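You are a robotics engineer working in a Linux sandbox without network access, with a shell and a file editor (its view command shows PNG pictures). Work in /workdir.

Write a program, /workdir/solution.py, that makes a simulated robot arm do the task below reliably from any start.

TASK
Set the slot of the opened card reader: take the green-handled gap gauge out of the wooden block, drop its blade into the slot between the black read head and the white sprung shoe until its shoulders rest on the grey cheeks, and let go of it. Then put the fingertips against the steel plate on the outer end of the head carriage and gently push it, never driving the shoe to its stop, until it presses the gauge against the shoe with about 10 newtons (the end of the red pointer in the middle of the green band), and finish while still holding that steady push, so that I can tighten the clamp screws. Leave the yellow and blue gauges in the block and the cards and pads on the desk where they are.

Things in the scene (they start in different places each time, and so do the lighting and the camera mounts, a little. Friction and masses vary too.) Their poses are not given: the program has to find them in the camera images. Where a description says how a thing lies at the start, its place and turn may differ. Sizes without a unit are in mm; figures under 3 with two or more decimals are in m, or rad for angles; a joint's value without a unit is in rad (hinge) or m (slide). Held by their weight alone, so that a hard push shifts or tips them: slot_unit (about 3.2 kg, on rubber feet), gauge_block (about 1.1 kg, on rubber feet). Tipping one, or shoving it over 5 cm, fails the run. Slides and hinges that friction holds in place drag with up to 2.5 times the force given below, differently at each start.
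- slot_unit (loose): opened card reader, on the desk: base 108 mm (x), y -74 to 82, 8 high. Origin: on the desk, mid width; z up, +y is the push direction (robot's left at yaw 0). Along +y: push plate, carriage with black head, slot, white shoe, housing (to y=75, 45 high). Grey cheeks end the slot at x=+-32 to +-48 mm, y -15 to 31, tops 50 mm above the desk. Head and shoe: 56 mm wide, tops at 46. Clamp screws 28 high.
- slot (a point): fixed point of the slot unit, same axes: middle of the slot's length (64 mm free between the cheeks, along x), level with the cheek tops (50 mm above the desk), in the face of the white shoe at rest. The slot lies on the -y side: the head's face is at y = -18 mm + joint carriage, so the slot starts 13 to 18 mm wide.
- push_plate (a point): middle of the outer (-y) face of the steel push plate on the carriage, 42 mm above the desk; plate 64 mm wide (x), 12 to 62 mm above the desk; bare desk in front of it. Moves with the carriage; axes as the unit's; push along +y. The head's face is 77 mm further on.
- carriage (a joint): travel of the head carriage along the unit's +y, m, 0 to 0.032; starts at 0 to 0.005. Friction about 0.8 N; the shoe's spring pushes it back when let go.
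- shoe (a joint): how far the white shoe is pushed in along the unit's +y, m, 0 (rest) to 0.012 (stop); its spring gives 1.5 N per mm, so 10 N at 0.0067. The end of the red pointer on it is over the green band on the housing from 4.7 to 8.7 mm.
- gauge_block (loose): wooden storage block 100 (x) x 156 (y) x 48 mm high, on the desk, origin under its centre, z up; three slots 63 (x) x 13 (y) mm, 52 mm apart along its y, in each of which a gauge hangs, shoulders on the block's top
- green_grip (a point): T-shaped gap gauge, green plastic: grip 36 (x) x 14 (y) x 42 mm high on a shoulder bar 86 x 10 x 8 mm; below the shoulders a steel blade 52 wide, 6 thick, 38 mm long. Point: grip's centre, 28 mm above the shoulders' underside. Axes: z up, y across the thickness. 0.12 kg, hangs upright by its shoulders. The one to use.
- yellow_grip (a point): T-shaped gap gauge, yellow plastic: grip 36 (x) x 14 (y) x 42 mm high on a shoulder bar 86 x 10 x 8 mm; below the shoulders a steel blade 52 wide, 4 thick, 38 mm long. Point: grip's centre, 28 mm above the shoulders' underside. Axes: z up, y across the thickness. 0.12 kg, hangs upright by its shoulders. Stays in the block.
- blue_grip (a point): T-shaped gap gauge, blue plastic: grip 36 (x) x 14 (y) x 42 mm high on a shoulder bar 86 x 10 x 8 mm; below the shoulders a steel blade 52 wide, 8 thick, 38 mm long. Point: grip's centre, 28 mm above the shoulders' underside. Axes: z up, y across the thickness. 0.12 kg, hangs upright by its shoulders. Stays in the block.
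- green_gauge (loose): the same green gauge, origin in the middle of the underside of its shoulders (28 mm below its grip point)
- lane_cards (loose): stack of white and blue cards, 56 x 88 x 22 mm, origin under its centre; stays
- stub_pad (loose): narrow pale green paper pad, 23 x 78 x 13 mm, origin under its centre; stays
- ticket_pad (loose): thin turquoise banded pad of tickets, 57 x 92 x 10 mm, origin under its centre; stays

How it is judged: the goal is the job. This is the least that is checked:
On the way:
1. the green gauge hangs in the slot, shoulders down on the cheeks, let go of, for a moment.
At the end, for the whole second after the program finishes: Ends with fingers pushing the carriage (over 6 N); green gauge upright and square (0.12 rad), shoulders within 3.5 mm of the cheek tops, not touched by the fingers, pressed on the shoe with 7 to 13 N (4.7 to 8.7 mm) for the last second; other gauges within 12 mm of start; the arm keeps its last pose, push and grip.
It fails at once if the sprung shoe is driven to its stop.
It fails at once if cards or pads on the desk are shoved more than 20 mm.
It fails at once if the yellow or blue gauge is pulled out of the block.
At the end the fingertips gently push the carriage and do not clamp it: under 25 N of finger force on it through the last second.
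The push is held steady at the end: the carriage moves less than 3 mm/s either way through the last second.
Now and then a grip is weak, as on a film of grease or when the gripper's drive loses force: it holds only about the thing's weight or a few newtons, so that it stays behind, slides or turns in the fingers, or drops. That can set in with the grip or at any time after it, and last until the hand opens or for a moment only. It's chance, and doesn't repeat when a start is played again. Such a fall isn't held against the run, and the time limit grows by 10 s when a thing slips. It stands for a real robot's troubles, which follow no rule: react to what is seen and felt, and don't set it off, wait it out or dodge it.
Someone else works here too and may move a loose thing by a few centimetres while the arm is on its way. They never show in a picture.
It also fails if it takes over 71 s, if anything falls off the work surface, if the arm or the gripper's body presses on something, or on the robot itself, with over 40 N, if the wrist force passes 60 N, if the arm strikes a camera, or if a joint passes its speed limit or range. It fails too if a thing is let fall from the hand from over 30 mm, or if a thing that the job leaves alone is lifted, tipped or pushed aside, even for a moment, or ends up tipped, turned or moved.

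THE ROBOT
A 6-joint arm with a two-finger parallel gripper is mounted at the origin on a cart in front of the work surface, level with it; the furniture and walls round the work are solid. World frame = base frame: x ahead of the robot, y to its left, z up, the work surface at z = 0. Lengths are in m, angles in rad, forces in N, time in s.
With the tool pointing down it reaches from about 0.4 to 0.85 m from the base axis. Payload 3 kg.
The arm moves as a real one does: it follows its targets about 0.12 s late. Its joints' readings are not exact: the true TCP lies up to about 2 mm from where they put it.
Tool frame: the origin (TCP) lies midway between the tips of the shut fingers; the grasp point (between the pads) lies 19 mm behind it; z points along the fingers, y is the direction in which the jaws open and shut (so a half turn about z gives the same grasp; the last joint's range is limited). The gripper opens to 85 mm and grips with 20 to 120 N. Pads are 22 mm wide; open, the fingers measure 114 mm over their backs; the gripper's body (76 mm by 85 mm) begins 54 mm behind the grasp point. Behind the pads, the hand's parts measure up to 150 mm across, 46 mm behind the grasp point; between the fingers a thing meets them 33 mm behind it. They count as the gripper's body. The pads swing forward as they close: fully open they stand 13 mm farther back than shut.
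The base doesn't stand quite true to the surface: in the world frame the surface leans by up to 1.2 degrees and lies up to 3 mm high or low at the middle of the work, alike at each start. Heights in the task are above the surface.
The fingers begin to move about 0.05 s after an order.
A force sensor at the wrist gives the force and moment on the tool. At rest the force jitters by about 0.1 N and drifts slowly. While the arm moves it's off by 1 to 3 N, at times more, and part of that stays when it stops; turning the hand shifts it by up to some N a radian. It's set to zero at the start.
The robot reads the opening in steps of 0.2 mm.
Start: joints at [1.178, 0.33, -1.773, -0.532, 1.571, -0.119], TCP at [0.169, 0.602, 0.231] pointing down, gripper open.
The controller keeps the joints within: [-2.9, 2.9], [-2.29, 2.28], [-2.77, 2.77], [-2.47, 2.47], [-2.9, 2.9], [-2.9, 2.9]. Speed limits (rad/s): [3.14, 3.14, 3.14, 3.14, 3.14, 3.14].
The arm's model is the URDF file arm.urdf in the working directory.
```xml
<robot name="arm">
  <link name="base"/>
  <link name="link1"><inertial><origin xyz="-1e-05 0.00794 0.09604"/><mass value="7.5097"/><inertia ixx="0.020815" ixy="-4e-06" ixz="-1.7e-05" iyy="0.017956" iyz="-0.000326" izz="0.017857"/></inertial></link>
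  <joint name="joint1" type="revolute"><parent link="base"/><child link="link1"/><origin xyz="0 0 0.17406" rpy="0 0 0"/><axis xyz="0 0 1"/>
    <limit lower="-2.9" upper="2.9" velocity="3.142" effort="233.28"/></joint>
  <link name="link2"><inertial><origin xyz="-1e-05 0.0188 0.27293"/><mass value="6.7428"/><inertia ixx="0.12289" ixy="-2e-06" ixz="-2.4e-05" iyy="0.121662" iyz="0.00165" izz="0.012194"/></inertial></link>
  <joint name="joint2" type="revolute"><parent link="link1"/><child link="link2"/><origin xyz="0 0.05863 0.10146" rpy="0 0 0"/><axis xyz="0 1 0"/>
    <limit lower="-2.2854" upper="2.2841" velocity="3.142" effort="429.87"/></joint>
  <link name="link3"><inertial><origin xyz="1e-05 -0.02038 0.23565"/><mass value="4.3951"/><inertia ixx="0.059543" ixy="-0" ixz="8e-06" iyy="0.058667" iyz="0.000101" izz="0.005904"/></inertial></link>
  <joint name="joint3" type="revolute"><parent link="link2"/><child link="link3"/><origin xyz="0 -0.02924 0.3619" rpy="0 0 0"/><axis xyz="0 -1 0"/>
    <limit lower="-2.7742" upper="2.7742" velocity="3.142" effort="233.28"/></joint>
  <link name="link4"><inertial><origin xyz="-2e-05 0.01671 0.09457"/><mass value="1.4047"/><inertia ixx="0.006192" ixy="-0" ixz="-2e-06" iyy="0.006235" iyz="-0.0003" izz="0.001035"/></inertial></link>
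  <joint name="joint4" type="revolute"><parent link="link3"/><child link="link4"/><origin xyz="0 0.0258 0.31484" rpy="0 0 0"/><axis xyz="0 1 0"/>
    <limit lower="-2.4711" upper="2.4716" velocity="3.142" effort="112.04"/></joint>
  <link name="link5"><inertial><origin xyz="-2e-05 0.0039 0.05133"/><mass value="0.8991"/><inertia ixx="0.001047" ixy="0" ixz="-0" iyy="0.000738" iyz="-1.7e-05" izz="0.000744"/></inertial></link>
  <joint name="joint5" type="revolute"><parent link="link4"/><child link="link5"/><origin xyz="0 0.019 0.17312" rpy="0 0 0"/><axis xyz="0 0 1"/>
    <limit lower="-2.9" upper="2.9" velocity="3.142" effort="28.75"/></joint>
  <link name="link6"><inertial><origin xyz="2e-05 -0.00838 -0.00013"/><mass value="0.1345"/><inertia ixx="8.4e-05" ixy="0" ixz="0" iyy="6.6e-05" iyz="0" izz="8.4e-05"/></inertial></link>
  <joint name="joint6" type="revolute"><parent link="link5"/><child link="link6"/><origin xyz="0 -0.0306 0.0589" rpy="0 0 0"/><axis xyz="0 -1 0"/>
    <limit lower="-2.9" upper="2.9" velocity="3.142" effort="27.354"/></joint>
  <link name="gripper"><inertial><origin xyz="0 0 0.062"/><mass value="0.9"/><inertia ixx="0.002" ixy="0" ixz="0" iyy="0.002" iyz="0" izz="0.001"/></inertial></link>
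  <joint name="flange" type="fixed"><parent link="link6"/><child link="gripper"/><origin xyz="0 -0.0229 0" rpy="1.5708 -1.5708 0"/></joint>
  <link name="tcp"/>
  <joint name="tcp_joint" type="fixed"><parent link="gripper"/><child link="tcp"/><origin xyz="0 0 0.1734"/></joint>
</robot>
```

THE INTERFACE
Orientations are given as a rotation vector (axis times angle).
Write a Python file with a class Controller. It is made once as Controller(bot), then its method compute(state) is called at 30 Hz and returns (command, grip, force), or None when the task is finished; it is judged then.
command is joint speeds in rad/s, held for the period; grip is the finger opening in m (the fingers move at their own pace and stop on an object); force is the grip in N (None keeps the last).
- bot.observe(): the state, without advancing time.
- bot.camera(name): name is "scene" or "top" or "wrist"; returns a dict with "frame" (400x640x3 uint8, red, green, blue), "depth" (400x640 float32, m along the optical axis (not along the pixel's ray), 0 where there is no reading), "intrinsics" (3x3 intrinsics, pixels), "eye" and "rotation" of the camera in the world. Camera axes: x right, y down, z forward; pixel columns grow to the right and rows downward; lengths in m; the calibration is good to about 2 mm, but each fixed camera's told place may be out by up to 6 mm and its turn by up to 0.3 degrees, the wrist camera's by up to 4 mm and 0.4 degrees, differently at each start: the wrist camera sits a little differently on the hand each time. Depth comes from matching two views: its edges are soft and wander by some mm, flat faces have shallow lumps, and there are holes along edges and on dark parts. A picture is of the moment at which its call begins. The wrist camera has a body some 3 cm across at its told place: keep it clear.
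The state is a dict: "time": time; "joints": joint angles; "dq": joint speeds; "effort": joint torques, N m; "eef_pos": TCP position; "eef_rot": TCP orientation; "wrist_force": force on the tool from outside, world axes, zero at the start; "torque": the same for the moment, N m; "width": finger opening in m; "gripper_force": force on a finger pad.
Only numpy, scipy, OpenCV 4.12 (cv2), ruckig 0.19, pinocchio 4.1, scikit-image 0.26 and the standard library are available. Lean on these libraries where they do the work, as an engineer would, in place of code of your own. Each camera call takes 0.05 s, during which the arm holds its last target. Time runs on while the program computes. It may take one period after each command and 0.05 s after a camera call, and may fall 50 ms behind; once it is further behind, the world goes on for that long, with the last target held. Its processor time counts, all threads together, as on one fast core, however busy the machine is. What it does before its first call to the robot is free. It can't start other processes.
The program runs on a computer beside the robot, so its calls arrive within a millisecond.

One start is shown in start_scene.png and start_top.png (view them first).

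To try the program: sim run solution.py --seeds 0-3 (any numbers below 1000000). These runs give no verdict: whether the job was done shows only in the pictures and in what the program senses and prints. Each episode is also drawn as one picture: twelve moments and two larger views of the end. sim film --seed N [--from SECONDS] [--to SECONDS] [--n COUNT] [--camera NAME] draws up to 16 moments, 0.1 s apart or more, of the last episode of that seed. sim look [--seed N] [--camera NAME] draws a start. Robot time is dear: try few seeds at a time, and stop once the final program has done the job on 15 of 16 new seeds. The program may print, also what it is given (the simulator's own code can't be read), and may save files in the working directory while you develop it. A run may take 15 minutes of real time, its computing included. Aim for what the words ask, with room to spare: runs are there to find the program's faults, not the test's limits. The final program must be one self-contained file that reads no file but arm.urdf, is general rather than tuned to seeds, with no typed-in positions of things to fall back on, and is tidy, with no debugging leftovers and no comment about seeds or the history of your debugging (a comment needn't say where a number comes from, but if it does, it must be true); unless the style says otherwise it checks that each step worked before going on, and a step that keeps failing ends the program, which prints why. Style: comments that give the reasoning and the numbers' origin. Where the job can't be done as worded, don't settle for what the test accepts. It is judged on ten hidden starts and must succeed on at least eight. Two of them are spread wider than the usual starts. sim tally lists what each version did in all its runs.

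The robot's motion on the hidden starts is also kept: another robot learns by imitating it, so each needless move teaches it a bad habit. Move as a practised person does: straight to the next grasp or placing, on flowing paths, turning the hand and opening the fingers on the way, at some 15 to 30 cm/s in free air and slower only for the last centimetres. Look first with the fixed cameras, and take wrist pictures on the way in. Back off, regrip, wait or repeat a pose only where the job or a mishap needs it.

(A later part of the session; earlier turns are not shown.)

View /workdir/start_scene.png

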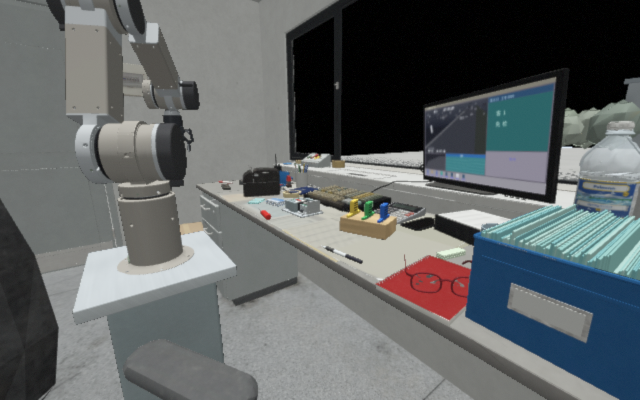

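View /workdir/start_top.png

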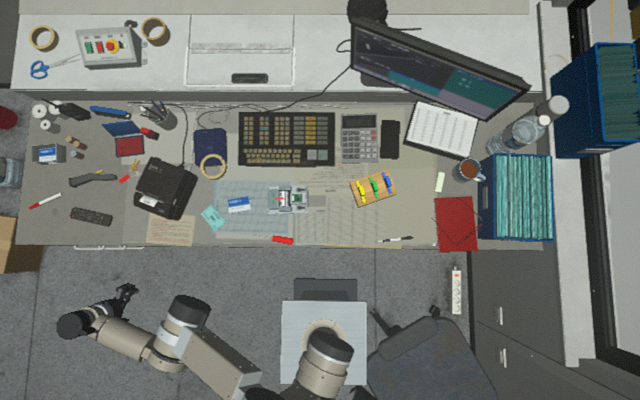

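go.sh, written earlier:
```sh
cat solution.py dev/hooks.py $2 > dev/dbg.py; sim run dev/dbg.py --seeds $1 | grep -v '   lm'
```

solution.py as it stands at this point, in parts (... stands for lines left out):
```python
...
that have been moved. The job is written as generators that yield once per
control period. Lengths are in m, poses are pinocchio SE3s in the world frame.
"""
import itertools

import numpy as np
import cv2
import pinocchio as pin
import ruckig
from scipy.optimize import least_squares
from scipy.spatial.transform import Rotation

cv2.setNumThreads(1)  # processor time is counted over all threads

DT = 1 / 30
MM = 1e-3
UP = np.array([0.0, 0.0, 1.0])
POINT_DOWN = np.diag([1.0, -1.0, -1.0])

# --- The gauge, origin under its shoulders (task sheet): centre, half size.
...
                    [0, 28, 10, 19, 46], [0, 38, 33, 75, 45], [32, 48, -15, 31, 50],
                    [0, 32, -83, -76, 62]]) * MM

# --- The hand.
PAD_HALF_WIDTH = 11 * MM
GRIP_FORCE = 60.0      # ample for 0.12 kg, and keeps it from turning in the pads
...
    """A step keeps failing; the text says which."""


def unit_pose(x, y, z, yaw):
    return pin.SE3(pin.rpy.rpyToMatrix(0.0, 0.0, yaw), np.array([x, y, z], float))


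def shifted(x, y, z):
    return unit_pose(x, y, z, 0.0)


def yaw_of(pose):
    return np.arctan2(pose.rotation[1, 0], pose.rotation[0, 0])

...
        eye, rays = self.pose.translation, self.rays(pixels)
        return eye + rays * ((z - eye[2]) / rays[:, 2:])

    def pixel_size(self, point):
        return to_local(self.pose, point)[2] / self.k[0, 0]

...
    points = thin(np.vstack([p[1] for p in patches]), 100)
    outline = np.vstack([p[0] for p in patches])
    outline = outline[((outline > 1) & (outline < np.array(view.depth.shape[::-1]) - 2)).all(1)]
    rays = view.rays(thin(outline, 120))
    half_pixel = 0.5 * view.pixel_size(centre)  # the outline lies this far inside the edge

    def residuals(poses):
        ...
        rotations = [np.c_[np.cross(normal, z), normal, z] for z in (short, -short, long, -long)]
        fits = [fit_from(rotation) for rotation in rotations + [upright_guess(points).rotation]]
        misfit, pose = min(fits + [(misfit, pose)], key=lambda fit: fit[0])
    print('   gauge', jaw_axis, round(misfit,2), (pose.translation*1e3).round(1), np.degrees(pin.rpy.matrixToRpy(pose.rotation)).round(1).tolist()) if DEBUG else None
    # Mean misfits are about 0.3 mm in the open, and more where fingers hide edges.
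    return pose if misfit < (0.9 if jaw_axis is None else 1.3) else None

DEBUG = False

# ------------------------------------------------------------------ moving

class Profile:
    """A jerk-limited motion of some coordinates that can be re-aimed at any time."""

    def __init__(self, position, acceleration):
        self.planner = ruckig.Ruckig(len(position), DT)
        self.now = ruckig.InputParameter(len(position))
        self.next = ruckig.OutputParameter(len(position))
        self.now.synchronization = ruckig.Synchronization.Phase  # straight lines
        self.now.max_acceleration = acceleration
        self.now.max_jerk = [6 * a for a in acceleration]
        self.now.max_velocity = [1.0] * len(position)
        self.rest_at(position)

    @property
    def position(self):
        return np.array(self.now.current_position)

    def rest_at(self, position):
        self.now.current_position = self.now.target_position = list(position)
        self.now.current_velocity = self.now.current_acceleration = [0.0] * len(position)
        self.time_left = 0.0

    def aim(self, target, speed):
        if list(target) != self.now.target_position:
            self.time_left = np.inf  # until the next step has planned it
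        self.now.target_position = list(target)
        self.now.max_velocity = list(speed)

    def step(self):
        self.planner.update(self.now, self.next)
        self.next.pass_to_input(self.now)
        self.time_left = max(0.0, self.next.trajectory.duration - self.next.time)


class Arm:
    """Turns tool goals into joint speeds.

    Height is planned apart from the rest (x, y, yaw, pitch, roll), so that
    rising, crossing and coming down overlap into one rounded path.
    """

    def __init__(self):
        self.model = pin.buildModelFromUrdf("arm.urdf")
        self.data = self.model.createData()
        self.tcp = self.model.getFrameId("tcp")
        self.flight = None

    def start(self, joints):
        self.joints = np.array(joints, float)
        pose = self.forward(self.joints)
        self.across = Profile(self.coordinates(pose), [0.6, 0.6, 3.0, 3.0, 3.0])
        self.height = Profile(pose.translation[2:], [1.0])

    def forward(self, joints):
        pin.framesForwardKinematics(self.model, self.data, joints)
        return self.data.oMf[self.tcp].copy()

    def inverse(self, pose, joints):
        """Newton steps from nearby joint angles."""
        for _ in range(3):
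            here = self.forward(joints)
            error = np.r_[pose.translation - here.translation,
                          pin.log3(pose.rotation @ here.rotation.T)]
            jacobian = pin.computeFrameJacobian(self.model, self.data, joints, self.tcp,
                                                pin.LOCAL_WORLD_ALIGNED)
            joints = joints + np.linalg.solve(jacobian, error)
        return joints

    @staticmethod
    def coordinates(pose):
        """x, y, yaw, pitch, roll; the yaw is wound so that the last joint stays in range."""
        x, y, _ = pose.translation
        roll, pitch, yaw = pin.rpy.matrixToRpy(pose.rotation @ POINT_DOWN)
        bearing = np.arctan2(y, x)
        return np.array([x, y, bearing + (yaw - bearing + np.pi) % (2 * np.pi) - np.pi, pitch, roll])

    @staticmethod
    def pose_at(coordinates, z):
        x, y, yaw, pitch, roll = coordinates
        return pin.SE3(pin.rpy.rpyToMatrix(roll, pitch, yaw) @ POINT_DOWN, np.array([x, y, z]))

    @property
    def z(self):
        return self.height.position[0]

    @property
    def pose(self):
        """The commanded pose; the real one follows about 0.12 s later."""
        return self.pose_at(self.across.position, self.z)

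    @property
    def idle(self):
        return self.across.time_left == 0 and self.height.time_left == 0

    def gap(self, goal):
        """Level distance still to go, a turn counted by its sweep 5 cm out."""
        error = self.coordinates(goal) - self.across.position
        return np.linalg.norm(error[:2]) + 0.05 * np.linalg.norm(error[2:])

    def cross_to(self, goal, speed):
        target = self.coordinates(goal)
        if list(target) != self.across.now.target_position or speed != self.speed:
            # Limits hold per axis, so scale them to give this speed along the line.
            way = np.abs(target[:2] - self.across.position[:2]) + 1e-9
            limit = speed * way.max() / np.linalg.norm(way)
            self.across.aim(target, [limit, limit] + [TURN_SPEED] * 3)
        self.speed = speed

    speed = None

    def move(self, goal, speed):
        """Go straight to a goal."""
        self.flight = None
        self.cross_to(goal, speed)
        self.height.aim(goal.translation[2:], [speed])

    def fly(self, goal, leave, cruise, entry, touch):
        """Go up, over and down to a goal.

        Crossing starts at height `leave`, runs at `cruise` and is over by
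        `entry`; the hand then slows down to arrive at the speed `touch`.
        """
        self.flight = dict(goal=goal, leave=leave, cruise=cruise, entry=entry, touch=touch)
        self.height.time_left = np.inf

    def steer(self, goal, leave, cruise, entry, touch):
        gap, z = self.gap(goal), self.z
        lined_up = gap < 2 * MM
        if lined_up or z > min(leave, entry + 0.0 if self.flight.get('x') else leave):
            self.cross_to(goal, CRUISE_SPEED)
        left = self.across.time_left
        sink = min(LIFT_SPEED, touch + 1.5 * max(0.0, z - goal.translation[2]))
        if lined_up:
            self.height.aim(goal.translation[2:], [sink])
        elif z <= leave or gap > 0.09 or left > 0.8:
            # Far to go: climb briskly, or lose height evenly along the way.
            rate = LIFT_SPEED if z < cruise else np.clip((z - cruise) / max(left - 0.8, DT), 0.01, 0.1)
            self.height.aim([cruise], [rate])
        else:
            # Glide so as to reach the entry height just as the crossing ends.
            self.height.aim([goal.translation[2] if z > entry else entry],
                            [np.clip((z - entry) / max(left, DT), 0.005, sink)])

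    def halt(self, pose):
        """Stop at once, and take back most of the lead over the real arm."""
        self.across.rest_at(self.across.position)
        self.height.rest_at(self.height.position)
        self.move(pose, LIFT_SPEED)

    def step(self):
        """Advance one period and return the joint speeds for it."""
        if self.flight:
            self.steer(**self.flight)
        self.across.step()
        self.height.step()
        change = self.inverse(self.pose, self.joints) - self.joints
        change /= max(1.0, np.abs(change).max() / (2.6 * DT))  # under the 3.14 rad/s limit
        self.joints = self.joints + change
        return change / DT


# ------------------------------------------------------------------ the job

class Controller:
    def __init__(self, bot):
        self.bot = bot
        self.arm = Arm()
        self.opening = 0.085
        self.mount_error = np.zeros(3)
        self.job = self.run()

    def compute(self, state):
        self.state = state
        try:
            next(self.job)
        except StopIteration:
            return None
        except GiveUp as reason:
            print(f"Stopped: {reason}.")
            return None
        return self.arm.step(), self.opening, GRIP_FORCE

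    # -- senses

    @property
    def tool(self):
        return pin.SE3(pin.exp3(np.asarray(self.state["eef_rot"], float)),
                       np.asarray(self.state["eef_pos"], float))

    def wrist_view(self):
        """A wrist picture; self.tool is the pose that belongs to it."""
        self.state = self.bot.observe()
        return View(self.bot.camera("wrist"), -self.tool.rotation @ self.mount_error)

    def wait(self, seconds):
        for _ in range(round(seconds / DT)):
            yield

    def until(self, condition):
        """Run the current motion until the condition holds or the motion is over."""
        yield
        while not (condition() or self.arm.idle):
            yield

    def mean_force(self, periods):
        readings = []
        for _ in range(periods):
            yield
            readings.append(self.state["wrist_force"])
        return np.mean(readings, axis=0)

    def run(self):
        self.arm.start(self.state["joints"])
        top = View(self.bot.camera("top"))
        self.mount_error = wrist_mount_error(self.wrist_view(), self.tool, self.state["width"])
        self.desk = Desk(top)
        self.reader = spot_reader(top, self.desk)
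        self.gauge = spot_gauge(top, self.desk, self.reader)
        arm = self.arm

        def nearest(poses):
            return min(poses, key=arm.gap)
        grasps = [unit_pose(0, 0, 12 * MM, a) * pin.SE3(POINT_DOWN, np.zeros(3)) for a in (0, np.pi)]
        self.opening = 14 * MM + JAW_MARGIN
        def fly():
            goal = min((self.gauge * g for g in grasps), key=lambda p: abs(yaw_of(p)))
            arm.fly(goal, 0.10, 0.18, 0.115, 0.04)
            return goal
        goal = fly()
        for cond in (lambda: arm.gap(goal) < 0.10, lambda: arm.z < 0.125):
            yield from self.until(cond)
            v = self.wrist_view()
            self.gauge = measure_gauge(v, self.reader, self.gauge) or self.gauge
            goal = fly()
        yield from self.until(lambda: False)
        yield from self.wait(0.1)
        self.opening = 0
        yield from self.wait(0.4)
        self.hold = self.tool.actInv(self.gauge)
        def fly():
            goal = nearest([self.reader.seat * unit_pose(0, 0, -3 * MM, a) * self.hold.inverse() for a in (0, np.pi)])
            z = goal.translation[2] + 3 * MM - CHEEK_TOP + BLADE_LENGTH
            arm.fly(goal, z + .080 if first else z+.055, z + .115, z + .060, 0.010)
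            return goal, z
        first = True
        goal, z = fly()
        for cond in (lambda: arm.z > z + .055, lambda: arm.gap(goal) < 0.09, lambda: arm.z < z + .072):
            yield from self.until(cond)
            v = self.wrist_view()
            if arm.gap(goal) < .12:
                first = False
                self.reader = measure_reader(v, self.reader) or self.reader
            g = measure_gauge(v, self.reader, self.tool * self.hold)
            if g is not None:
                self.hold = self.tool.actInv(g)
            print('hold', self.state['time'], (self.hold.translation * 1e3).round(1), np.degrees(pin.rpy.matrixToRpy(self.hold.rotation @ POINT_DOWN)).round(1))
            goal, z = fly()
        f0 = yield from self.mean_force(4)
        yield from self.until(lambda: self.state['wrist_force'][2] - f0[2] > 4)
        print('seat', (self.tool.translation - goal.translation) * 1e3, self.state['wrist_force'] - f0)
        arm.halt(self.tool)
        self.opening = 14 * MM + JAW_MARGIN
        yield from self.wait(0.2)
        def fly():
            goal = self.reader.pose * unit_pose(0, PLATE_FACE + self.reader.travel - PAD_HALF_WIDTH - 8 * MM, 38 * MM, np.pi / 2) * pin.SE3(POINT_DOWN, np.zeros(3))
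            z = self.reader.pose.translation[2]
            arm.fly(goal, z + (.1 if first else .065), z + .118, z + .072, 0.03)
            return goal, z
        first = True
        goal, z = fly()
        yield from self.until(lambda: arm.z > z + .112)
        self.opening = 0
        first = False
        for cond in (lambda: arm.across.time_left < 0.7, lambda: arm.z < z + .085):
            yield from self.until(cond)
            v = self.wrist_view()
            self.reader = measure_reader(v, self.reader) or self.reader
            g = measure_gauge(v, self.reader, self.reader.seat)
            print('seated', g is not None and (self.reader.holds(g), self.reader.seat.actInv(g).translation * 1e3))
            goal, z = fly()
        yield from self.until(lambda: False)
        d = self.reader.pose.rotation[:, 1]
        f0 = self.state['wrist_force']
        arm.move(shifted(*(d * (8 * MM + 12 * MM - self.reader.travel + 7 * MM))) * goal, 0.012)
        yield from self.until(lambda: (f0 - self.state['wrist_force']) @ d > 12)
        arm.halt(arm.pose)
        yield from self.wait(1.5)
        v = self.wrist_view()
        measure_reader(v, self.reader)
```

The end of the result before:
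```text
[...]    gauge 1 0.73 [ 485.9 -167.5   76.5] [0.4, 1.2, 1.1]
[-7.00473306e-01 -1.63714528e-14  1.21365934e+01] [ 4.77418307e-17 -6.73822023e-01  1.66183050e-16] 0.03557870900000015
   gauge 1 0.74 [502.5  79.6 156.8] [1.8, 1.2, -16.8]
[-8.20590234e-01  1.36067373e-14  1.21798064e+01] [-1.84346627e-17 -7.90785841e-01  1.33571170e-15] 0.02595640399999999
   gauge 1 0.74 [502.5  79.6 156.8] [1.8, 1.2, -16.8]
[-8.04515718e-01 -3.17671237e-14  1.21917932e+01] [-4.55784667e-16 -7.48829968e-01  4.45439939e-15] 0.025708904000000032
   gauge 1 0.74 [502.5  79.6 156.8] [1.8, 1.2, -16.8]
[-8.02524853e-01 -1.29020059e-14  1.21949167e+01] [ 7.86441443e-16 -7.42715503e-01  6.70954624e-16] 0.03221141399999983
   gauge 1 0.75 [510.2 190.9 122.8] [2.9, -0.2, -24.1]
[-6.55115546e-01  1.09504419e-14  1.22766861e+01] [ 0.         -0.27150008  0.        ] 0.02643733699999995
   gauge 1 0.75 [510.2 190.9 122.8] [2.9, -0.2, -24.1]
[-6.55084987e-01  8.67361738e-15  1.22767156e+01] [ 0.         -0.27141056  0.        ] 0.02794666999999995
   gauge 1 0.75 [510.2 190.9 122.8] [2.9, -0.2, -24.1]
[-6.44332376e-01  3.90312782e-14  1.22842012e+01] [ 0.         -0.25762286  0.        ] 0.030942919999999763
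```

```bash
cd /workdir; python3 - <<'E'
s=open('solution.py').read()
s=s.replace("import itertools\n","import collections\nimport itertools\n")
s=s.replace("UP = np.array([0.0, 0.0, 1.0])\n","")
a=s.index("# --- The hand.");b=s.index("def unit_pose")
s=s[:a]+'''# --- The hand (task sheet).
PAD_HALF_WIDTH = 11 * MM
FINGER_THICKNESS = 15 * MM
GRASP_POINT = 19 * MM  # behind the TCP
# Its bulk in tool axes, rounded up: finger links, body and wrist, camera.
HAND_BOXES = np.array([[[0, 0, -62], [20, 72, 12]], [[0, 0, -155], [45, 48, 85]],
                       [[84, -19, -144], [22, 22, 22]]]) * MM
GRIP_FORCE = 60.0      # ample for 0.12 kg, and keeps it from turning in the pads
JAW_MARGIN = 22 * MM   # 11 mm each side of the grip leaves as much to its neighbours

CRUISE_SPEED = 0.28
LIFT_SPEED = 0.20
TURN_SPEED = 1.5       # rad/s
NEAR = 0.09            # this close to a goal the hand looks at it and starts down
TRIES = 6              # about as many as fit in the time limit


class Mishap(Exception):
    """A step did not work, and can be tried again."""


class GiveUp(Exception):
    """The job cannot be finished; the text says why."""


'''+s[b:]
s=s.replace("unit_pose(","level_pose(")
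s=s.replace('''def yaw_of(pose):''','''def turned(yaw):
    return level_pose(0, 0, 0, yaw)


def pointing_down(lean=0.0):
    """The tool pointing down, or leaning from there about its jaw axis."""
    return pin.SE3(pin.rpy.rpyToMatrix(0.0, lean, 0.0) @ POINT_DOWN, np.zeros(3))


def tilt_of(tool):
    return np.arccos(np.clip(-tool.rotation[2, 2], -1, 1))


def yaw_of(pose):''')
s=s.replace('''    def pixel_size(self, point):''','''    def nearest_depth(self, size):
        """The least depth within a square of this many pixels round each pixel."""
        return cv2.erode(np.where(self.valid, self.depth, np.float32(9)), np.ones((size, size), np.uint8))

    def pixel_size(self, point):''')
s=s.replace('''    rays = view.rays(thin(outline, 120))
''','''    # Where something nearer than the whole gauge borders it, the outline is not its own.
    front = np.percentile(to_local(view.pose, points)[:, 2], 10)
    outline = outline[view.nearest_depth(7)[outline[:, 1], outline[:, 0]] > front - 12 * MM]
    rays = view.rays(thin(outline, 120))
''')
s=s.replace('''    print('   gauge', jaw''','''    if pose.rotation[:, 0] @ guess.rotation[:, 0] < 0:
        pose = pose * turned(np.pi)  # it looks the same both ways round
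    print('   gauge', jaw''')
a=s.index("# ------------------------------------------------------------------ moving")
s=s[:a]+'''# ------------------------------------------------------------------ moving

class Profile:
    """A jerk-limited motion of some coordinates that can be re-aimed at any time."""

    def __init__(self, position, acceleration):
        self.planner = ruckig.Ruckig(len(position), DT)
        self.now = ruckig.InputParameter(len(position))
        self.next = ruckig.OutputParameter(len(position))
        self.now.synchronization = ruckig.Synchronization.Phase  # straight lines
        self.now.max_acceleration = acceleration
        self.now.max_jerk = [6 * a for a in acceleration]
        self.now.max_velocity = [1.0] * len(position)
        self.rest_at(position)

    @property
    def position(self):
        return np.array(self.now.current_position)

    @property
    def stopping_place(self):
        """About where braking from cruising speed ends."""
        return self.position + 0.3 * np.array(self.now.current_velocity)

    def rest_at(self, position):
        self.now.current_position = self.now.target_position = list(position)
        self.now.current_velocity = self.now.current_acceleration = [0.0] * len(position)
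        self.time_left = 0.0

    def aim(self, target, speed):
        self.now.target_position = list(target)
        self.now.max_velocity = list(speed)
        trajectory = ruckig.Trajectory(len(target))
        self.planner.calculate(self.now, trajectory)
        self.time_left = trajectory.duration

    def step(self):
        self.planner.update(self.now, self.next)
        self.next.pass_to_input(self.now)
        self.time_left = max(0.0, self.next.trajectory.duration - self.next.time)


class Arm:
    """Turns tool goals into joint speeds.

    Height is planned apart from the rest (x, y, yaw, pitch, roll), so that
    rising, crossing and coming down can overlap into one rounded path.
    """

    def __init__(self):
        self.model = pin.buildModelFromUrdf("arm.urdf")
        self.data = self.model.createData()
        self.tcp = self.model.getFrameId("tcp")
        self.flight = None

    def start(self, joints):
        self.joints = np.array(joints, float)
        pose = self.forward(self.joints)
        self.across = Profile(self.coordinates(pose), [0.6, 0.6, 3.0, 3.0, 3.0])
        self.height = Profile(pose.translation[2:], [1.0])

    def forward(self, joints):
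        pin.framesForwardKinematics(self.model, self.data, joints)
        return self.data.oMf[self.tcp].copy()

    def inverse(self, pose, joints):
        """Newton steps from nearby joint angles."""
        for _ in range(3):
            here = self.forward(joints)
            error = np.r_[pose.translation - here.translation,
                          pin.log3(pose.rotation @ here.rotation.T)]
            jacobian = pin.computeFrameJacobian(self.model, self.data, joints, self.tcp,
                                                pin.LOCAL_WORLD_ALIGNED)
            joints = joints + np.linalg.solve(jacobian, error)
        return joints

    def can_visit(self, poses):
        """Whether the way through these poses keeps off joint limits, the
        wrist's singularity (joint 5 straight) and the desk (with joint 4)."""
        joints, last = self.joints, np.r_[self.across.position, self.z]
        for pose in poses:
            goal = np.r_[self.coordinates(pose), pose.translation[2]]
            for place in np.linspace(last, goal, 15):
                between = self.pose_at(place[:5], place[5])
                joints = self.inverse(between, joints)
                miss = np.linalg.norm(self.forward(joints).translation - between.translation)
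                if (miss > MM or np.any(np.abs(joints) > self.model.upperPositionLimit - 0.08)
                        or np.sin(joints[4]) < 0.3 or self.data.oMi[4].translation[2] < 0.1):
                    return False
            last = goal
        return True

    @staticmethod
    def coordinates(pose):
        """x, y, yaw, pitch, roll; the yaw is wound so that the last joint stays in range."""
        x, y, _ = pose.translation
        roll, pitch, yaw = pin.rpy.matrixToRpy(pose.rotation @ POINT_DOWN)
        bearing = np.arctan2(y, x)
        return np.array([x, y, bearing + (yaw - bearing + np.pi) % (2 * np.pi) - np.pi, pitch, roll])

    @staticmethod
    def pose_at(coordinates, z):
        x, y, yaw, pitch, roll = coordinates
        return pin.SE3(pin.rpy.rpyToMatrix(roll, pitch, yaw) @ POINT_DOWN, np.array([x, y, z]))

    @property
    def z(self):
        return self.height.position[0]

    @property
    def pose(self):
        """The commanded pose; the real one follows about 0.12 s later."""
        return self.pose_at(self.across.position, self.z)

    @property
    def idle(self):
        return self.across.time_left == 0 and self.height.time_left == 0

    def cross_to(self, goal, speed):
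        target = self.coordinates(goal)
        # Limits hold per axis, so scale them to give this speed along the line.
        way = np.abs(target[:2] - self.across.position[:2]) + 1e-9
        self.across.aim(target, [speed * way.max() / np.linalg.norm(way)] * 2 + [TURN_SPEED] * 3)

    def move(self, goal, speed):
        """Go to a goal directly."""
        self.flight = None
        self.cross_to(goal, speed)
        self.height.aim(goal.translation[2:], [min(speed, LIFT_SPEED)])

    def creep(self, velocity):
        """Move for one period at a speed low enough to need no ramp."""
        self.flight = None
        self.across.rest_at(self.across.position + np.r_[velocity[:2] * DT, 0, 0, 0])
        self.height.rest_at(self.height.position + velocity[2] * DT)

    def halt(self, z):
        """Stop at once, and take back the command's lead over the real height z."""
        self.creep(np.zeros(3))
        self.height.aim([z], [LIFT_SPEED])

    def step(self):
        """Advance one period and return the joint speeds for it."""
        if self.flight:
            self.flight.steer()
        self.across.step()
        self.height.step()
        change = self.inverse(self.pose, self.joints) - self.joints
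        change /= max(1.0, np.abs(change).max() / (2.6 * DT))  # under the 3.14 rad/s limit
        self.joints = self.joints + change
        return change / DT


class Flight:
    """Up, over and down to a goal that may be corrected on the way.

    Heights count from the goal: crossing starts at `leave`, runs at `cruise` and
    is over by `entry`. The hand then slows down, to arrive at the speed `touch`.
    """

    def __init__(self, arm, goal, leave, cruise, entry, touch):
        self.arm, self.entry, self.touch = arm, entry, touch
        self.aim(goal)
        hop = self.offset < 0.03  # nothing but the goal's own surroundings to clear
        self.leave, self.cruise = (entry - 5 * MM, entry) if hop else (leave, cruise)
        self.has_left = False
        arm.flight = self

    def aim(self, goal):
        self.goal, self.is_aimed = goal, False

    @property
    def above(self):
        return self.arm.z - self.goal.translation[2]

    @property
    def offset(self):
        """Level distance still to go, a turn counted by its sweep 5 cm out."""
        error = self.arm.coordinates(self.goal) - self.arm.across.position
        return np.linalg.norm(error[:2]) + 0.05 * np.linalg.norm(error[2:])

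    def steer(self):
        arm, above, lined_up = self.arm, self.above, self.offset < 2 * MM
        self.has_left = self.has_left or lined_up or above >= self.leave
        if self.has_left and not self.is_aimed:
            arm.cross_to(self.goal, CRUISE_SPEED)
            self.is_aimed = True
        left = max(arm.across.time_left, DT)
        sink = min(LIFT_SPEED, self.touch + 1.5 * max(above, 0.0))
        if lined_up or (self.has_left and self.offset < NEAR and left < 0.8):
            # Glide so as to reach the entry height just as the crossing ends.
            self.cruise = np.clip(above, self.entry, self.cruise)
            level = 0.0 if lined_up or above > self.entry else self.entry
            speed = sink if lined_up else np.clip((above - self.entry) / left, 0.005, sink)
        elif above < self.cruise:
            level, speed = self.cruise, LIFT_SPEED
        else:  # lose height evenly along the way
            level, speed = self.cruise, np.clip((above - self.cruise) / max(left - 0.8, DT), 0.01, 0.1)
        arm.height.aim([self.goal.translation[2] + level], [speed])


# ------------------------------------------------------------------ grasping

# The gauge's axis that the pads clamp, its size that way, the tool's pose in the
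# gauge's frame, and which way round (0 or pi) the gauge goes into the slot.
Grasp = collections.namedtuple("Grasp", "jaw_axis width tool turn")


def finger_boxes(opening):
    middle, half = (opening + FINGER_THICKNESS) / 2, FINGER_THICKNESS / 2
    return np.array([[[0, side * middle, -26 * MM], [PAD_HALF_WIDTH + MM, half, 24 * MM]]
                     for side in (-1, 1)])


def list_grasps(gauge, reader):
    """Ways to take the gauge and seat it, the most upright first.

    A hanging gauge is taken from straight above, across its thickness. One that
    lies flat is taken across its width with the hand leaning towards the blade,
    so that the hand leans the other way once the gauge is upright.
    """
    corners = np.vstack([box_corners(box) for box in (*GAUGE_BOXES, BLADE_BOX)])
    ground = to_world(gauge, corners)[:, 2].min()
    options = []
    # Heights of the grasp point that keep the pads off the shoulder bar.
    for jaw_axis, height, yaw in ((1, 31 * MM, 0.0), (0, 34 * MM, np.pi / 2)):
        width = 2 * GAUGE_BOXES[0, 1, jaw_axis]
        tips = box_corners((np.zeros(3), np.array([PAD_HALF_WIDTH, (width + JAW_MARGIN) / 2, 0])))
        for flip, lean in itertools.product((0, np.pi), np.radians(np.arange(-60, 61, 15))):
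            tool = level_pose(0, 0, height, yaw + flip) * pointing_down(lean) * shifted(0, 0, GRASP_POINT)
            tilt = tilt_of(gauge * tool)
            if tilt > 0.9:
                continue
            # Draw back until the fingertips clear what the gauge rests on.
            lack = ground + 2 * MM - to_world(gauge * tool, tips)[:, 2].min()
            tool = tool * shifted(0, 0, -max(0.0, lack) / np.cos(tilt))
            x, y, take_yaw, _, _ = Arm.coordinates(gauge * tool)
            for turn in (0, np.pi):
                seat_yaw = Arm.coordinates(reader.seat * turned(turn) * tool)[2]
                twist = abs(take_yaw - np.arctan2(y, x)) + abs(seat_yaw - take_yaw)
                cost = tilt ** 2 + lean ** 2 + 0.1 * twist + (0.4 if jaw_axis == 0 else 0.0)
                options.append((cost, Grasp(jaw_axis, width, tool, turn)))
    return [grasp for _, grasp in sorted(options, key=lambda option: option[0])]


def in_the_way(points, tool, boxes):
    """How many points the boxes meet as the tool comes straight down to this pose."""
    points = points[np.linalg.norm(points - tool.translation, axis=1) < 0.3]
    hit = np.zeros(len(points), bool)
    for rise in np.arange(0, 90, 15) * MM:
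        local = to_local(shifted(0, 0, rise) * tool, points)
        for middle, half in boxes:
            hit |= (np.abs(local - middle) < half).all(1)
    return hit.sum()


# ------------------------------------------------------------------ the job

class Controller:
    def __init__(self, bot):
        self.bot = bot
        self.arm = Arm()
        self.opening = 0.085
        self.mount_error = np.zeros(3)
        self.forces = collections.deque(maxlen=6)
        self.hold = None         # the gauge's pose in the tool frame, while it is held
        self.close_view = None   # the wrist picture in which a stray gauge was found
        self.job = self.run()

    def compute(self, state):
        self.state = state
        self.forces.append(np.asarray(state["wrist_force"], float))
        try:
            if self.hold is not None and state["width"] < self.grasp.width - 4 * MM:
                self.lose_hold()
                self.job.throw(Mishap("the gauge slipped out of the fingers"))
            else:
                next(self.job)
        except StopIteration:
            return None
        except GiveUp as reason:
            print(f"Stopped: {reason}.")
            return None
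        return self.arm.step(), self.opening, GRIP_FORCE

    def run(self):
        self.survey()
        trouble = None
        for _ in range(TRIES):
            try:
                if trouble:
                    yield from self.regroup()
                if self.hold is None and not self.reader.holds(self.gauge):
                    yield from self.take_gauge()
                if self.hold is not None:
                    yield from self.seat_gauge()
                yield from self.go_to_plate()
                yield from self.push()
                return
            except Mishap as mishap:
                trouble = str(mishap)
                print(f"At {self.state['time']:.1f} s {trouble}.")
        yield from self.rise_clear()
        raise GiveUp(f"{TRIES} tries failed, the last because {trouble}")

    # -- senses and waiting

    @property
    def tool(self):
        return pin.SE3(pin.exp3(np.asarray(self.state["eef_rot"], float)),
                       np.asarray(self.state["eef_pos"], float))

    def wrist_view(self):
        """A wrist picture; self.tool is then the pose that belongs to it."""
        self.state = self.bot.observe()
        return View(self.bot.camera("wrist"), -self.tool.rotation @ self.mount_error)

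    def top_view(self):
        return View(self.bot.camera("top"))

    def wait(self, seconds):
        for _ in range(round(seconds / DT)):
            yield

    def until(self, condition=lambda: False):
        """Run the current motion until the condition holds or the motion is over."""
        yield
        while not (condition() or self.arm.idle):
            yield

    def come_in(self, flight, look):
        """Fly in, correcting the goal from two wrist pictures, then feel the way down.

        The second picture is the last chance to see that something was moved.
        Returns whether the hand met something before the end of the flight.
        """
        if flight.offset > NEAR:
            yield from self.until(lambda: flight.offset < NEAR)
            flight.aim(look(self.wrist_view()) or flight.goal)
        yield from self.until(lambda: flight.above < flight.entry + 15 * MM and flight.offset < 0.02)
        free = np.mean(self.forces, axis=0)
        goal = look(self.wrist_view())
        if goal is None:
            raise Mishap("the wrist camera did not find what the hand was going to")
        flight.aim(goal)

        def touching():  # the sensor errs by up to 3 N in motion, less when slow
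            return self.forces[-1][2] - free[2] > (4.0 if flight.above < 8 * MM else 8.0)

        yield from self.until(touching)
        if touching():
            self.arm.halt(self.tool.translation[2])
        return touching()

    # -- the steps

    def survey(self):
        """Find everything from above, and calibrate the wrist camera on the open pads."""
        self.arm.start(self.state["joints"])
        self.home = self.arm.pose
        top = self.top_view()
        self.mount_error = wrist_mount_error(self.wrist_view(), self.tool, self.state["width"])
        self.desk = Desk(top)
        self.reader = spot_reader(top, self.desk)
        if self.reader is None:
            raise GiveUp("the top camera does not show the card reader")
        self.gauge = spot_gauge(top, self.desk, self.reader)
        if self.gauge is None:
            raise GiveUp("the top camera does not show the green gauge")
        points = top.points[top.valid & in_reach(top.points)]
        self.tall_things = points[self.desk.height(points) > 25 * MM]

    def choose_grasp(self):
        grasps = list_grasps(self.gauge, self.reader)
        if self.close_view is None:
            return grasps[0]  # it hangs in the block, which leaves room for the fingers
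        # Obstacles: what the wrist camera saw beyond the fingers, less the gauge
        # itself and the smeared depth behind edges.
        view = self.close_view
        solid = view.valid & (view.depth > 0.17) & (view.depth - view.nearest_depth(7) < 6 * MM)
        points = view.points[::2, ::2][solid[::2, ::2]]
        points = points[np.linalg.norm(points - self.gauge.translation, axis=1) < 0.2]
        local = to_local(self.gauge, points)
        points = points[np.min([box_distance(local, box) for box in (*GAUGE_BOXES, BLADE_BOX)], 0) > 3 * MM]
        for grasp in grasps:
            take = self.gauge * grasp.tool
            seat = self.reader.seat * turned(grasp.turn) * grasp.tool
            if not self.arm.can_visit([take, shifted(0, 0, 0.1) * seat, seat]):
                continue
            boxes = np.vstack([finger_boxes(grasp.width + JAW_MARGIN), HAND_BOXES])
            hits = (in_the_way(points, take, boxes) + in_the_way(self.tall_things, take, HAND_BOXES)
                    + in_the_way(self.tall_things, seat, HAND_BOXES))
            if hits < 10:  # a few are noise
                return grasp
        raise GiveUp("the gauge lies where the fingers cannot get round its grip")

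    def take_gauge(self):
        grasp = self.grasp = self.choose_grasp()
        self.opening = grasp.width + JAW_MARGIN
        planned_up = self.gauge.rotation[2]

        def look(view):
            gauge = measure_gauge(view, self.reader, self.gauge)
            if gauge is None:
                # A leaning hand can hide a gauge that was measured a moment ago.
                return self.gauge * grasp.tool if self.close_view else None
            self.gauge = gauge
            if gauge.rotation[2] @ planned_up < np.cos(0.3):
                raise Mishap("the gauge has tipped")
            return gauge * grasp.tool

        # At the entry height the fingertips are 15 mm above the grips.
        flight = Flight(self.arm, self.gauge * grasp.tool, leave=0.05, cruise=0.12, entry=0.052, touch=0.03)
        if (yield from self.come_in(flight, look)) and flight.above > 4 * MM:
            raise Mishap("the fingers met something on the way down to the gauge")

        self.opening = 0.0
        for _ in range(round(0.6 / DT)):
            yield
            if self.state["gripper_force"] > 0.8 * GRIP_FORCE:
                break
        if abs(self.state["width"] - grasp.width) > 3 * MM:
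            self.lose_hold()
            raise Mishap("the fingers did not close on the grip")
        self.hold = grasp.tool.inverse()
        self.check_hold(self.wrist_view())

    def check_hold(self, view):
        """Measure how the gauge sits in the fingers, since it may have slid or turned."""
        gauge = measure_gauge(view, self.reader, self.tool * self.hold, self.grasp.jaw_axis)
        grip = None if gauge is None else to_local(self.tool, to_world(gauge, GAUGE_BOXES[0, 0]))
        if grip is None or np.linalg.norm(grip) > 0.04:
            raise Mishap("the gauge is not seen between the fingers")
        self.gauge, self.hold = gauge, self.tool.actInv(gauge)
        print('   hold', (self.hold.inverse().translation*1e3).round(1), round(np.degrees(tilt_of(self.hold)),1)) if DEBUG else None

    def lose_hold(self):
        self.hold = None
        self.opening = self.grasp.width + JAW_MARGIN

    def let_go(self):
        self.lose_hold()
        for _ in range(round(0.6 / DT)):
            yield
            if self.state["width"] > self.grasp.width + JAW_MARGIN / 3:
                return
        raise GiveUp("the fingers do not open")

    def seat_gauge(self):
        def goal():  # 1.5 mm too deep, so that the shoulders are felt to land
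            return self.reader.seat * level_pose(0, 0, -1.5 * MM, self.grasp.turn) * self.hold.inverse()

        def look(view):
            self.check_hold(view)
            reader = measure_reader(view, self.reader)
            self.reader = reader or self.reader
            return reader and goal()

        # The blade's tip is 12 mm over the cheeks at the entry height, and as far over
        # the block; it cruises 20 mm over the other gauges.
        entry = BLADE_LENGTH + 12 * MM
        uphill = np.clip(self.gauge.translation[2] - self.reader.seat.translation[2], 0, 0.01)
        cruise = STORED_TOP + 20 * MM + BLADE_LENGTH - CHEEK_TOP + uphill
        rest, first_hold, start_z = self.gauge, self.hold, self.arm.z
        # A gauge taken lying down needs more room, to swing upright.
        leave = entry + uphill + 0.04 * (1 - rest.rotation[2, 2])
        flight = Flight(self.arm, goal(), leave, cruise, entry, touch=0.008)

        if flight.above < 0.02:
            # While the blade is still in the block, a slipping grip is cheap to renew.
            yield from self.until(lambda: self.arm.z > start_z + 35 * MM)
            self.check_hold(self.wrist_view())
            slip = first_hold.actInv(self.hold)
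            if np.linalg.norm(slip.translation) > 4 * MM or self.state["gripper_force"] < GRIP_FORCE / 4:
                yield from self.put_back(rest)
                raise Mishap("the grip was weak, so the gauge was put back")

        yield from self.come_in(flight, look)
        yield from self.wait(0.1)  # the real arm is still that far behind
        self.check_hold(self.wrist_view())
        if not self.reader.holds(self.gauge):
            raise Mishap("the blade did not go into the slot")
        yield from self.let_go()

    def put_back(self, rest):
        """Lower a slipping gauge to where it rested, and open the fingers."""
        free = np.mean(self.forces, axis=0)
        self.arm.move(rest * self.hold.inverse(), 0.05)
        yield from self.until(lambda: self.forces[-1][2] - free[2] > 8.0)
        self.arm.halt(self.tool.translation[2])
        self.gauge = rest
        yield from self.let_go()

    def go_to_plate(self):
        """Bring the shut fingers down in front of the plate, their edges towards it.

        That way round both fingertips bear on it, the push cannot fold the finger
        links, and the hand is narrow towards the block, which may be close by.
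        """
        tip_height = 40 * MM  # the pads, not the links above them, meet the plate

        def goal():
            y = PLATE_FACE + self.reader.travel - PAD_HALF_WIDTH - 7 * MM
            return self.reader.pose * level_pose(0, y, tip_height, yaw) * pointing_down()

        def look(view):
            reader = measure_reader(view, self.reader)
            if reader is None:
                return None
            self.reader = reader
            self.gauge = measure_gauge(view, reader, reader.seat) or self.gauge
            if not reader.holds(self.gauge):
                raise Mishap("the gauge does not hang in the slot")
            return goal()

        # The camera goes on the slot's side, unless the last joint cannot turn so far.
        yaw = np.pi / 2
        if not self.arm.can_visit([goal()]):
            yaw = -yaw
        over_grip = CHEEK_TOP + GRIP_TOP - tip_height + PAD_HALF_WIDTH * np.sin(tilt_of(self.tool))
        flight = Flight(self.arm, goal(), leave=over_grip - 10 * MM, cruise=over_grip + 16 * MM,
                        entry=PLATE_TOP + 10 * MM - tip_height, touch=0.025)
        yield from self.until(lambda: flight.above > over_grip + 12 * MM)
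        self.opening = 0.0
        if (yield from self.come_in(flight, look)):
            # The tips have landed on something. If that is low enough, like the
            # block's edge, they can still reach the plate from just above it.
            if to_local(self.reader.pose, self.tool.translation)[2] > PLATE_TOP - 11 * MM:
                raise Mishap("the fingers met something on the way down to the plate")
            self.arm.halt(self.tool.translation[2] + 3 * MM)
            yield from self.wait(0.5)

    def push(self):
        """Push the carriage until the shoe's spring bears PRESS.

        The wrist also feels the carriage's drag and its own offset. Both are read
        while the carriage slides freely, just before the head pinches the gauge.
        """
        axis = self.reader.pose.rotation[:, 1]
        pinch = PLATE_FACE + (SHOE_FACE - BLADE_THICKNESS - HEAD_FACE) - PAD_HALF_WIDTH
        free, sliding = np.mean(self.forces, axis=0), []
        velocity, steady = np.zeros(3), 0.0
        for _ in range(round(8 / DT)):
            # The shoe's travel as the pictures have it, good to about 2 mm.
            shoe = to_local(self.reader.pose, self.tool.translation)[1] - pinch
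            load = free - np.mean(list(self.forces)[-3:], axis=0)
            force = load @ axis
            if -5.5 * MM < shoe < -2 * MM:
                sliding.append(force)
            press = force - (np.median(sliding) if sliding else 0.0)
            # The stop is at 12 mm and 18 N; force and travel must agree well before it.
            if shoe > 10 * MM or force > 18.0 or press > SPRING * max(shoe + 4 * MM, 0.0) + 5.0:
                break
            # Once within 0.3 N hold still, and see that it stays within 1 N.
            steady = steady + DT if abs(PRESS - press) < (1.0 if steady else 0.3) else 0.0
            if steady > 0.5:
                print(f"Holding {press:.1f} N on the shoe, about {shoe / MM:.1f} mm of its travel.")
                return
            # Close the remaining spring travel with a time constant of 0.4 s, slow
            # beside the arm's lag, and give way to friction across the plate.
            wanted = (axis * min((PRESS - press) / SPRING / 0.4, 0.018)
                      - 0.0004 * (load - force * axis))
            velocity = np.zeros(3) if steady else velocity + 0.4 * (wanted - velocity)
            self.arm.creep(velocity)
            yield
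        self.arm.move(shifted(*(-axis * (shoe + 8 * MM))) * self.arm.pose, 0.03)
        yield from self.until()
        raise Mishap(f"the push gave {press:.1f} N at {shoe / MM:.1f} mm of the shoe's travel")

    # -- after a mishap

    def rise_clear(self):
        """Brake, and rise until the hand and a held blade are over the reader."""
        place = self.arm.across.stopping_place
        z = max(self.arm.z, self.reader.pose.translation[2] + 0.135)
        self.arm.move(Arm.pose_at(place, z), LIFT_SPEED)
        yield from self.until()

    def hover_over(self, point):
        """Hold the hand upright 18 cm up, from where the camera sees some 20 cm round."""
        z = self.reader.pose.translation[2] + 0.18
        self.arm.move(level_pose(point[0], point[1], z, 0.0) * pointing_down(), CRUISE_SPEED)
        yield from self.until()

    def regroup(self):
        """Get clear, and find the reader and the gauge again."""
        yield from self.rise_clear()
        yield from self.wait(0.3)  # a fallen gauge has to come to rest
        view = self.wrist_view()
        self.reader = (measure_reader(view, self.reader)
                       or spot_reader(self.top_view(), self.desk) or self.reader)
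        if self.hold is not None:
            try:
                return self.check_hold(view)
            except Mishap:
                raise GiveUp("the fingers hold something that does not look like the gauge")
        gauge = measure_gauge(view, self.reader, self.gauge)
        if gauge is None:
            rough = spot_gauge(self.top_view(), self.desk, self.reader)
            if rough is None:  # the arm may be hiding it
                self.arm.move(self.home, CRUISE_SPEED)
                yield from self.until()
                rough = spot_gauge(self.top_view(), self.desk, self.reader)
            if rough is None:
                raise GiveUp("no camera shows the green gauge")
            yield from self.hover_over(rough.translation)
            view = self.wrist_view()
            gauge = measure_gauge(view, self.reader, rough)
            if gauge is None:
                raise Mishap("the wrist camera could not make out the gauge")
        self.gauge, self.close_view = gauge, view
'''
s=s.replace("from scipy.spatial.transform import Rotation\n","")
open('solution.py','w').write(s)
E
python3 dev/off.py | grep -v 'lm\|reader'|tail -20; cat > dev/t1.py <<'E'
import sys;sys.path.insert(0,'.')
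from solution import *
print(bool(pin.SE3.Identity()))
r=Reader(level_pose(.5,.1,0,.2))
for y in(0,3,-.4):
  g=level_pose(.55,-.3,.05,y);G=list_grasps(g,r)[0];print(G.jaw_axis,G.turn,Arm.coordinates(g*G.tool),G.tool.translation,Arm.coordinates(r.seat*turned(G.turn)*G.tool))
E
python3 dev/t1.py && bash dev/go.sh 0-2
```

```text
t [0.026 0.011 0.004]
t [0.004 0.011 0.003]
t [0.004 0.011 0.004]
   gauge None 0.37 [ 590.7 -261.6   55.2] [0.4, -0.1, 171.7]
t [0.004 0.005 0.019]
   gauge None 0.31 [ 590.8 -262.1   55. ] [0.5, 0.5, 171.9]
t [0.004 0.005 0.015]
   gauge None 0.36 [ 590.6 -261.6   54.1] [0.5, 0.5, 171.8]
t [0.005 0.005 0.019]
[-0.00284032  0.00178668  0.        ] [0.51431989 0.19194539 0.00725807] -19.999999999999993 [ 0.49087702 -0.16631594  0.04884164] 179.8303164092877
t [0.003 0.01  0.004]
t [0.004 0.011 0.004]
t [0.004 0.011 0.003]
t [0.004 0.011 0.004]
   gauge None 0.33 [ 490.4 -169.1   52.4] [-0.2, 0.0, -178.7]
t [0.004 0.004 0.019]
   gauge None 0.3 [ 490.2 -169.8   53. ] [-0.1, -0.3, -178.9]
t [0.003 0.003 0.022]
   gauge None 0.35 [ 490.2 -169.9   51.3] [-0.1, 0.4, -178.8]
t [0.004 0.005 0.018]
True
1 0 [ 0.55 -0.3   0.   -0.    0.  ] [0.    0.    0.012] [ 0.49955299  0.10220515  0.2        -0.          0.        ]
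1 3.141592653589793 [ 0.55       -0.3        -0.14159265  0.          0.        ] [0.    0.    0.012] [ 0.49955299  0.10220515  0.2        -0.          0.        ]
1 0 [ 0.55 -0.3  -0.4   0.    0.  ] [0.    0.    0.012] [ 0.49955299  0.10220515  0.2        -0.          0.        ]
seed 0: ran (16.28 s)
  peaks (forces smoothed over 0.04 s; joint_speed as a share of its limit): {'wrist_N': 12.22, 'joint_speed': 0.53}
  printed:
     pic 0 top 0.0 [169. 601. 231.]
     pic 1 wrist 0.05 [169. 601. 231.]
     pic 2 wrist 3.1 [447. -65. 181.]
       gauge None 0.26 [ 490.2 -169.5   50.7] [-0.1, 0.2, -179.1]
     pic 3 wrist 3.65 [ 485. -163.  146.]
       gauge None 0.31 [ 490.4 -169.5   52.7] [-0.1, 0.1, -178.9]
     pic 4 wrist 4.97 [ 491. -170.   65.]
       gauge 1 0.57 [ 490.1 -169.6   53.3] [-0.1, -0.8, -178.9]
       hold [-0.6 -0.  12. ] 1.0
     pic 5 wrist 5.38 [ 488. -168.   78.]
       gauge 1 0.61 [ 487.4 -168.3   66.6] [-0.3, -1.3, -178.9]
       hold [-0.6 -0.  11.9] 1.2
     pic 6 wrist 6.87 [504.  81. 170.]
       gauge 1 0.68 [503.   81.  158.4] [-0.3, -0.7, 166.8]
       hold [-0.7 -0.  11.9] 1.0
       reader 4 [506.9 190.2   5.2] -19.12 0.51 1.03
     pic 7 wrist 7.52 [507. 189. 139.]
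       gauge 1 0.64 [506.6 189.1 126.8] [-0.2, -0.5, 161.7]
       hold [-0.6 -0.  12. ] 1.0
       reader 4 [507.1 189.1   4.2] -18.96 0.65 0.93
     pic 8 wrist 9.37 [509. 190.  66.]
       gauge 1 0.59 [507.6 190.8  54.8] [-0.1, -0.9, 161.1]
       hold [-1.   0.  11.3] 2.0
     pic 9 wrist 10.75 [492. 153. 117.]
       reader 4 [506.7 189.    4.6] -19.14 0.84 0.97
       gauge None 0.26 [507.4 191.8  54.8] [0.1, -0.0, -18.7]
     pic 10 wrist 11.43 [478. 107. 100.]
       reader 1 [506.4 188.7   4.5] -19.16 0.84 0.14
       gauge None 0.23 [506.9 191.9  54.9] [0.3, 0.3, -18.8]
    Holding 10.3 N on the shoe, about 5.2 mm of its travel.
    data/run_1799219230570.pkl
seed 1: ran (37.55 s)
  peaks (forces smoothed over 0.04 s; joint_speed as a share of its limit): {'wrist_N': 13.11, 'joint_speed': 0.53}
  printed:
     pic 0 top 0.0 [169. 601. 231.]
     pic 1 wrist 0.05 [169. 601. 231.]
     pic 2 wrist 3.5 [ 536. -151.  186.]
       gauge None 0.31 [ 590.5 -261.    53.6] [0.3, 0.1, 171.4]
     pic 3 wrist 4.12 [ 586. -254.  148.]
       gauge None 0.55 [ 590.6 -261.9   55.3] [0.6, -0.3, 172.0]
     pic 4 wrist 5.43 [ 591. -262.   68.]
       gauge 1 0.6 [ 590.5 -262.    55.3] [0.7, -0.4, 172.1]
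       hold [-0.6 -0.  12.7] 0.2
     pic 5 wrist 5.85 [ 589. -261.   80.]
       gauge 1 0.6 [ 588.1 -261.    67.2] [0.5, -0.7, 172.0]
       hold [-0.6 -0.  12.9] 0.1
     pic 6 wrist 7.43 [535.  20. 169.]
       gauge 1 0.61 [534.6  20.2 156.7] [0.4, -0.6, -167.6]
       hold [-0.6  0.  12.7] 0.1
       reader 4 [516.8 122.1   6.6] 18.34 2.88 1.02
     pic 7 wrist 8.18 [520. 128. 142.]
       gauge 1 0.6 [519.3 127.3 128.7] [0.3, -0.0, -162.3]
       hold [-0.5  0.  12.8] 0.2
       reader 4 [517.  122.1   5.7] 18.3 3.26 0.82
     pic 8 wrist 10.0 [518. 125.  69.]
       gauge 1 0.57 [516.9 124.7  55.6] [0.0, -0.1, -161.7]
       hold [-0.6  0.  13. ] 0.4
     pic 9 wrist 11.38 [527.  85. 120.]
       reader 4 [517.  121.6   5.9] 18.27 3.25 0.77
       gauge None 0.5 [516.9 125.   56. ] [-0.5, 0.2, 19.0]
     pic 10 wrist 12.07 [539.  39.  97.]
       reader 1 [517.2 121.2   6.3] 18.21 3.25 0.11
       gauge None 0.23 [517.2 125.   56. ] [0.1, -0.2, 18.8]
    At 17.0 s the push gave 9.5 N at 10.0 mm of the shoe's travel.
     pic 11 wrist 18.15 [544.  36. 141.]
       reader 1 [513.1 135.7   6.3] 18.42 3.25 0.21
       gauge None 0.42 [515.1 133.2  56. ] [0.1, -0.4, 18.6]
     pic 12 wrist 18.7 [549.  36. 111.]
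       reader 1 [513.4 135.7   6.3] 18.16 3.25 0.39
       gauge None 0.31 [515.  132.9  56.1] [0.0, 0.0, 18.7]
    At 20.6 s the push gave 5.5 N at -8.6 mm of the shoe's travel.
     pic 13 wrist 21.78 [541.  50. 141.]
       reader 1 [513.3 135.5   6.3] 18.31 3.25 0.37
       gauge None 0.27 [515.2 132.8  56. ] [-0.0, -0.2, 18.6]
     pic 14 wrist 22.33 [549.  45. 111.]
       reader 1 [513.3 135.3   6.2] 18.32 3.25 0.32
       gauge None 0.21 [515.4 132.7  55.8] [0.2, -0.4, 18.6]
    At 24.3 s the push gave 5.2 N at -8.7 mm of the shoe's travel.
     pic 15 wrist 25.48 [541.  51. 140.]
       reader 1 [513.3 135.1   6.3] 18.43 3.25 0.32
       gauge None 0.24 [515.3 132.7  55.8] [-0.0, -0.2, 18.5]
     pic 16 wrist 26.03 [549.  46. 111.]
       reader 1 [513.4 134.8   6.2] 18.49 3.25 0.28
       gauge None 0.24 [515.3 132.5  56.1] [0.1, -0.3, 18.6]
    At 28.0 s the push gave 5.3 N at -7.8 mm of the shoe's travel.
     pic 17 wrist 29.18 [541.  50. 141.]
       reader 1 [513.2 135.6   6.3] 18.54 3.25 0.46
       gauge None 0.22 [515.  132.8  56. ] [-0.2, -0.2, 18.5]
     pic 18 wrist 29.73 [549.  46. 111.]
       reader 1 [513.2 135.5   6.2] 18.54 3.25 0.33
       gauge None 0.25 [515.2 132.8  55.9] [0.1, 0.1, 18.6]
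    At 31.7 s the push gave 5.5 N at -8.7 mm of the shoe's travel.
     pic 19 wrist 32.88 [541.  51. 141.]
       reader 1 [513.2 135.3   6.3] 18.52 3.25 0.36
       gauge None 0.23 [515.1 132.5  55.8] [-0.1, 0.0, 18.5]
     pic 20 wrist 33.43 [549.  46. 111.]
       reader 1 [513.3 135.1   6.3] 18.52 3.25 0.29
       gauge None 0.25 [515.4 132.5  56. ] [0.1, -0.2, 18.5]
    At 35.4 s the push gave 5.7 N at -7.9 mm of the shoe's travel.
    Stopped: 6 tries failed, the last because the push gave 5.7 N at -7.9 mm of the shoe's travel.
    data/run_1799219276903.pkl
seed 2: ran (21.04 s, 0.07 s of it while the program computed)
  peaks (forces smoothed over 0.04 s; joint_speed as a share of its limit): {'wrist_N': 12.0, 'joint_speed': 0.53}; upsets: ['slot_unit was moved 19 mm at 11.2 s']
  printed:
     pic 0 top 0.0 [169. 601. 231.]
     pic 1 wrist 0.12 [169. 601. 231.]
     pic 2 wrist 3.84 [ 567. -219.  186.]
       gauge None 0.45 [ 613.6 -327.7   53.4] [2.1, 0.1, -175.3]
     pic 3 wrist 4.39 [ 608. -317.  150.]
       gauge None 0.38 [ 614.  -327.1   53.8] [0.9, 0.5, -174.8]
     pic 4 wrist 5.74 [ 614. -327.   67.]
       gauge 1 0.61 [ 613.3 -327.4   54.1] [1.0, -0.4, -174.8]
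       hold [-1.  -0.  12.4] 1.0
     pic 5 wrist 6.16 [ 613. -326.   79.]
       gauge 1 0.5 [ 613.1 -326.2   54.4] [0.7, -0.6, -174.8]
       hold [ 0.6 -0.  24.3] 1.0
    At 6.4 s the gauge slipped out of the fingers.
     pic 6 wrist 6.97 [ 612. -327.  143.]
     pic 7 top 7.03 [ 612. -327.  143.]
       gauge None 0.34 [ 613.4 -325.8   54.1] [1.2, 0.4, -174.2]
     pic 8 wrist 7.31 [ 612. -327.  143.]
       gauge None 0.38 [ 613.9 -325.9   54.3] [1.4, 0.4, -174.0]
     pic 9 wrist 8.69 [ 614. -326.   67.]
       gauge 1 0.61 [ 613.5 -326.3   54. ] [1.4, -0.0, -174.0]
       hold [-0.7 -0.  13. ] 0.5
     pic 10 wrist 9.11 [ 612. -325.   79.]
       gauge 1 0.59 [ 611.6 -325.1   66. ] [1.2, -0.4, -174.0]
       hold [-0.8  0.  13. ] 0.6
     pic 11 wrist 11.09 [558.  64. 173.]
       gauge 1 0.61 [556.6  64.  159.7] [0.8, -0.3, 169.3]
       hold [-0.9  0.  13. ] 0.5
       reader 4 [534.3 177.9   4.4] -16.24 2.77 1.27
     pic 12 wrist 11.74 [540. 177. 142.]
       gauge 1 0.62 [539.4 177.5 129. ] [0.4, -0.1, 164.9]
       hold [-0.7  0.  13. ] 1.0
       reader 4 [550.7 167.5   4.2] -16.29 3.27 0.78
     pic 13 wrist 13.89 [553. 170.  68.]
       gauge 1 0.56 [552.1 170.4  54.8] [-0.1, 0.3, 163.7]
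       hold [-1.   0.  12.8] 0.8
     pic 14 wrist 15.28 [539. 130. 117.]
       reader 4 [550.7 167.3   4.3] -16.0 3.2 0.64
       gauge None 0.29 [552.3 169.7  54.6] [-0.7, -0.1, -15.8]
     pic 15 wrist 15.96 [528.  84. 100.]
       reader 1 [550.7 167.6   4.7] -16.21 3.2 0.09
       gauge None 0.23 [552.5 170.3  54.7] [0.5, -0.2, -16.1]
    Holding 10.0 N on the shoe, about 6.0 mm of its travel.
    data/run_1799219270800.pkl
seed 0 drawn, picture: /workdir/pics/film_15_0.png
seed 1 drawn, picture: /workdir/pics/film_15_1.png
seed 2 drawn, picture: /workdir/pics/film_15_2.png
3 run
```

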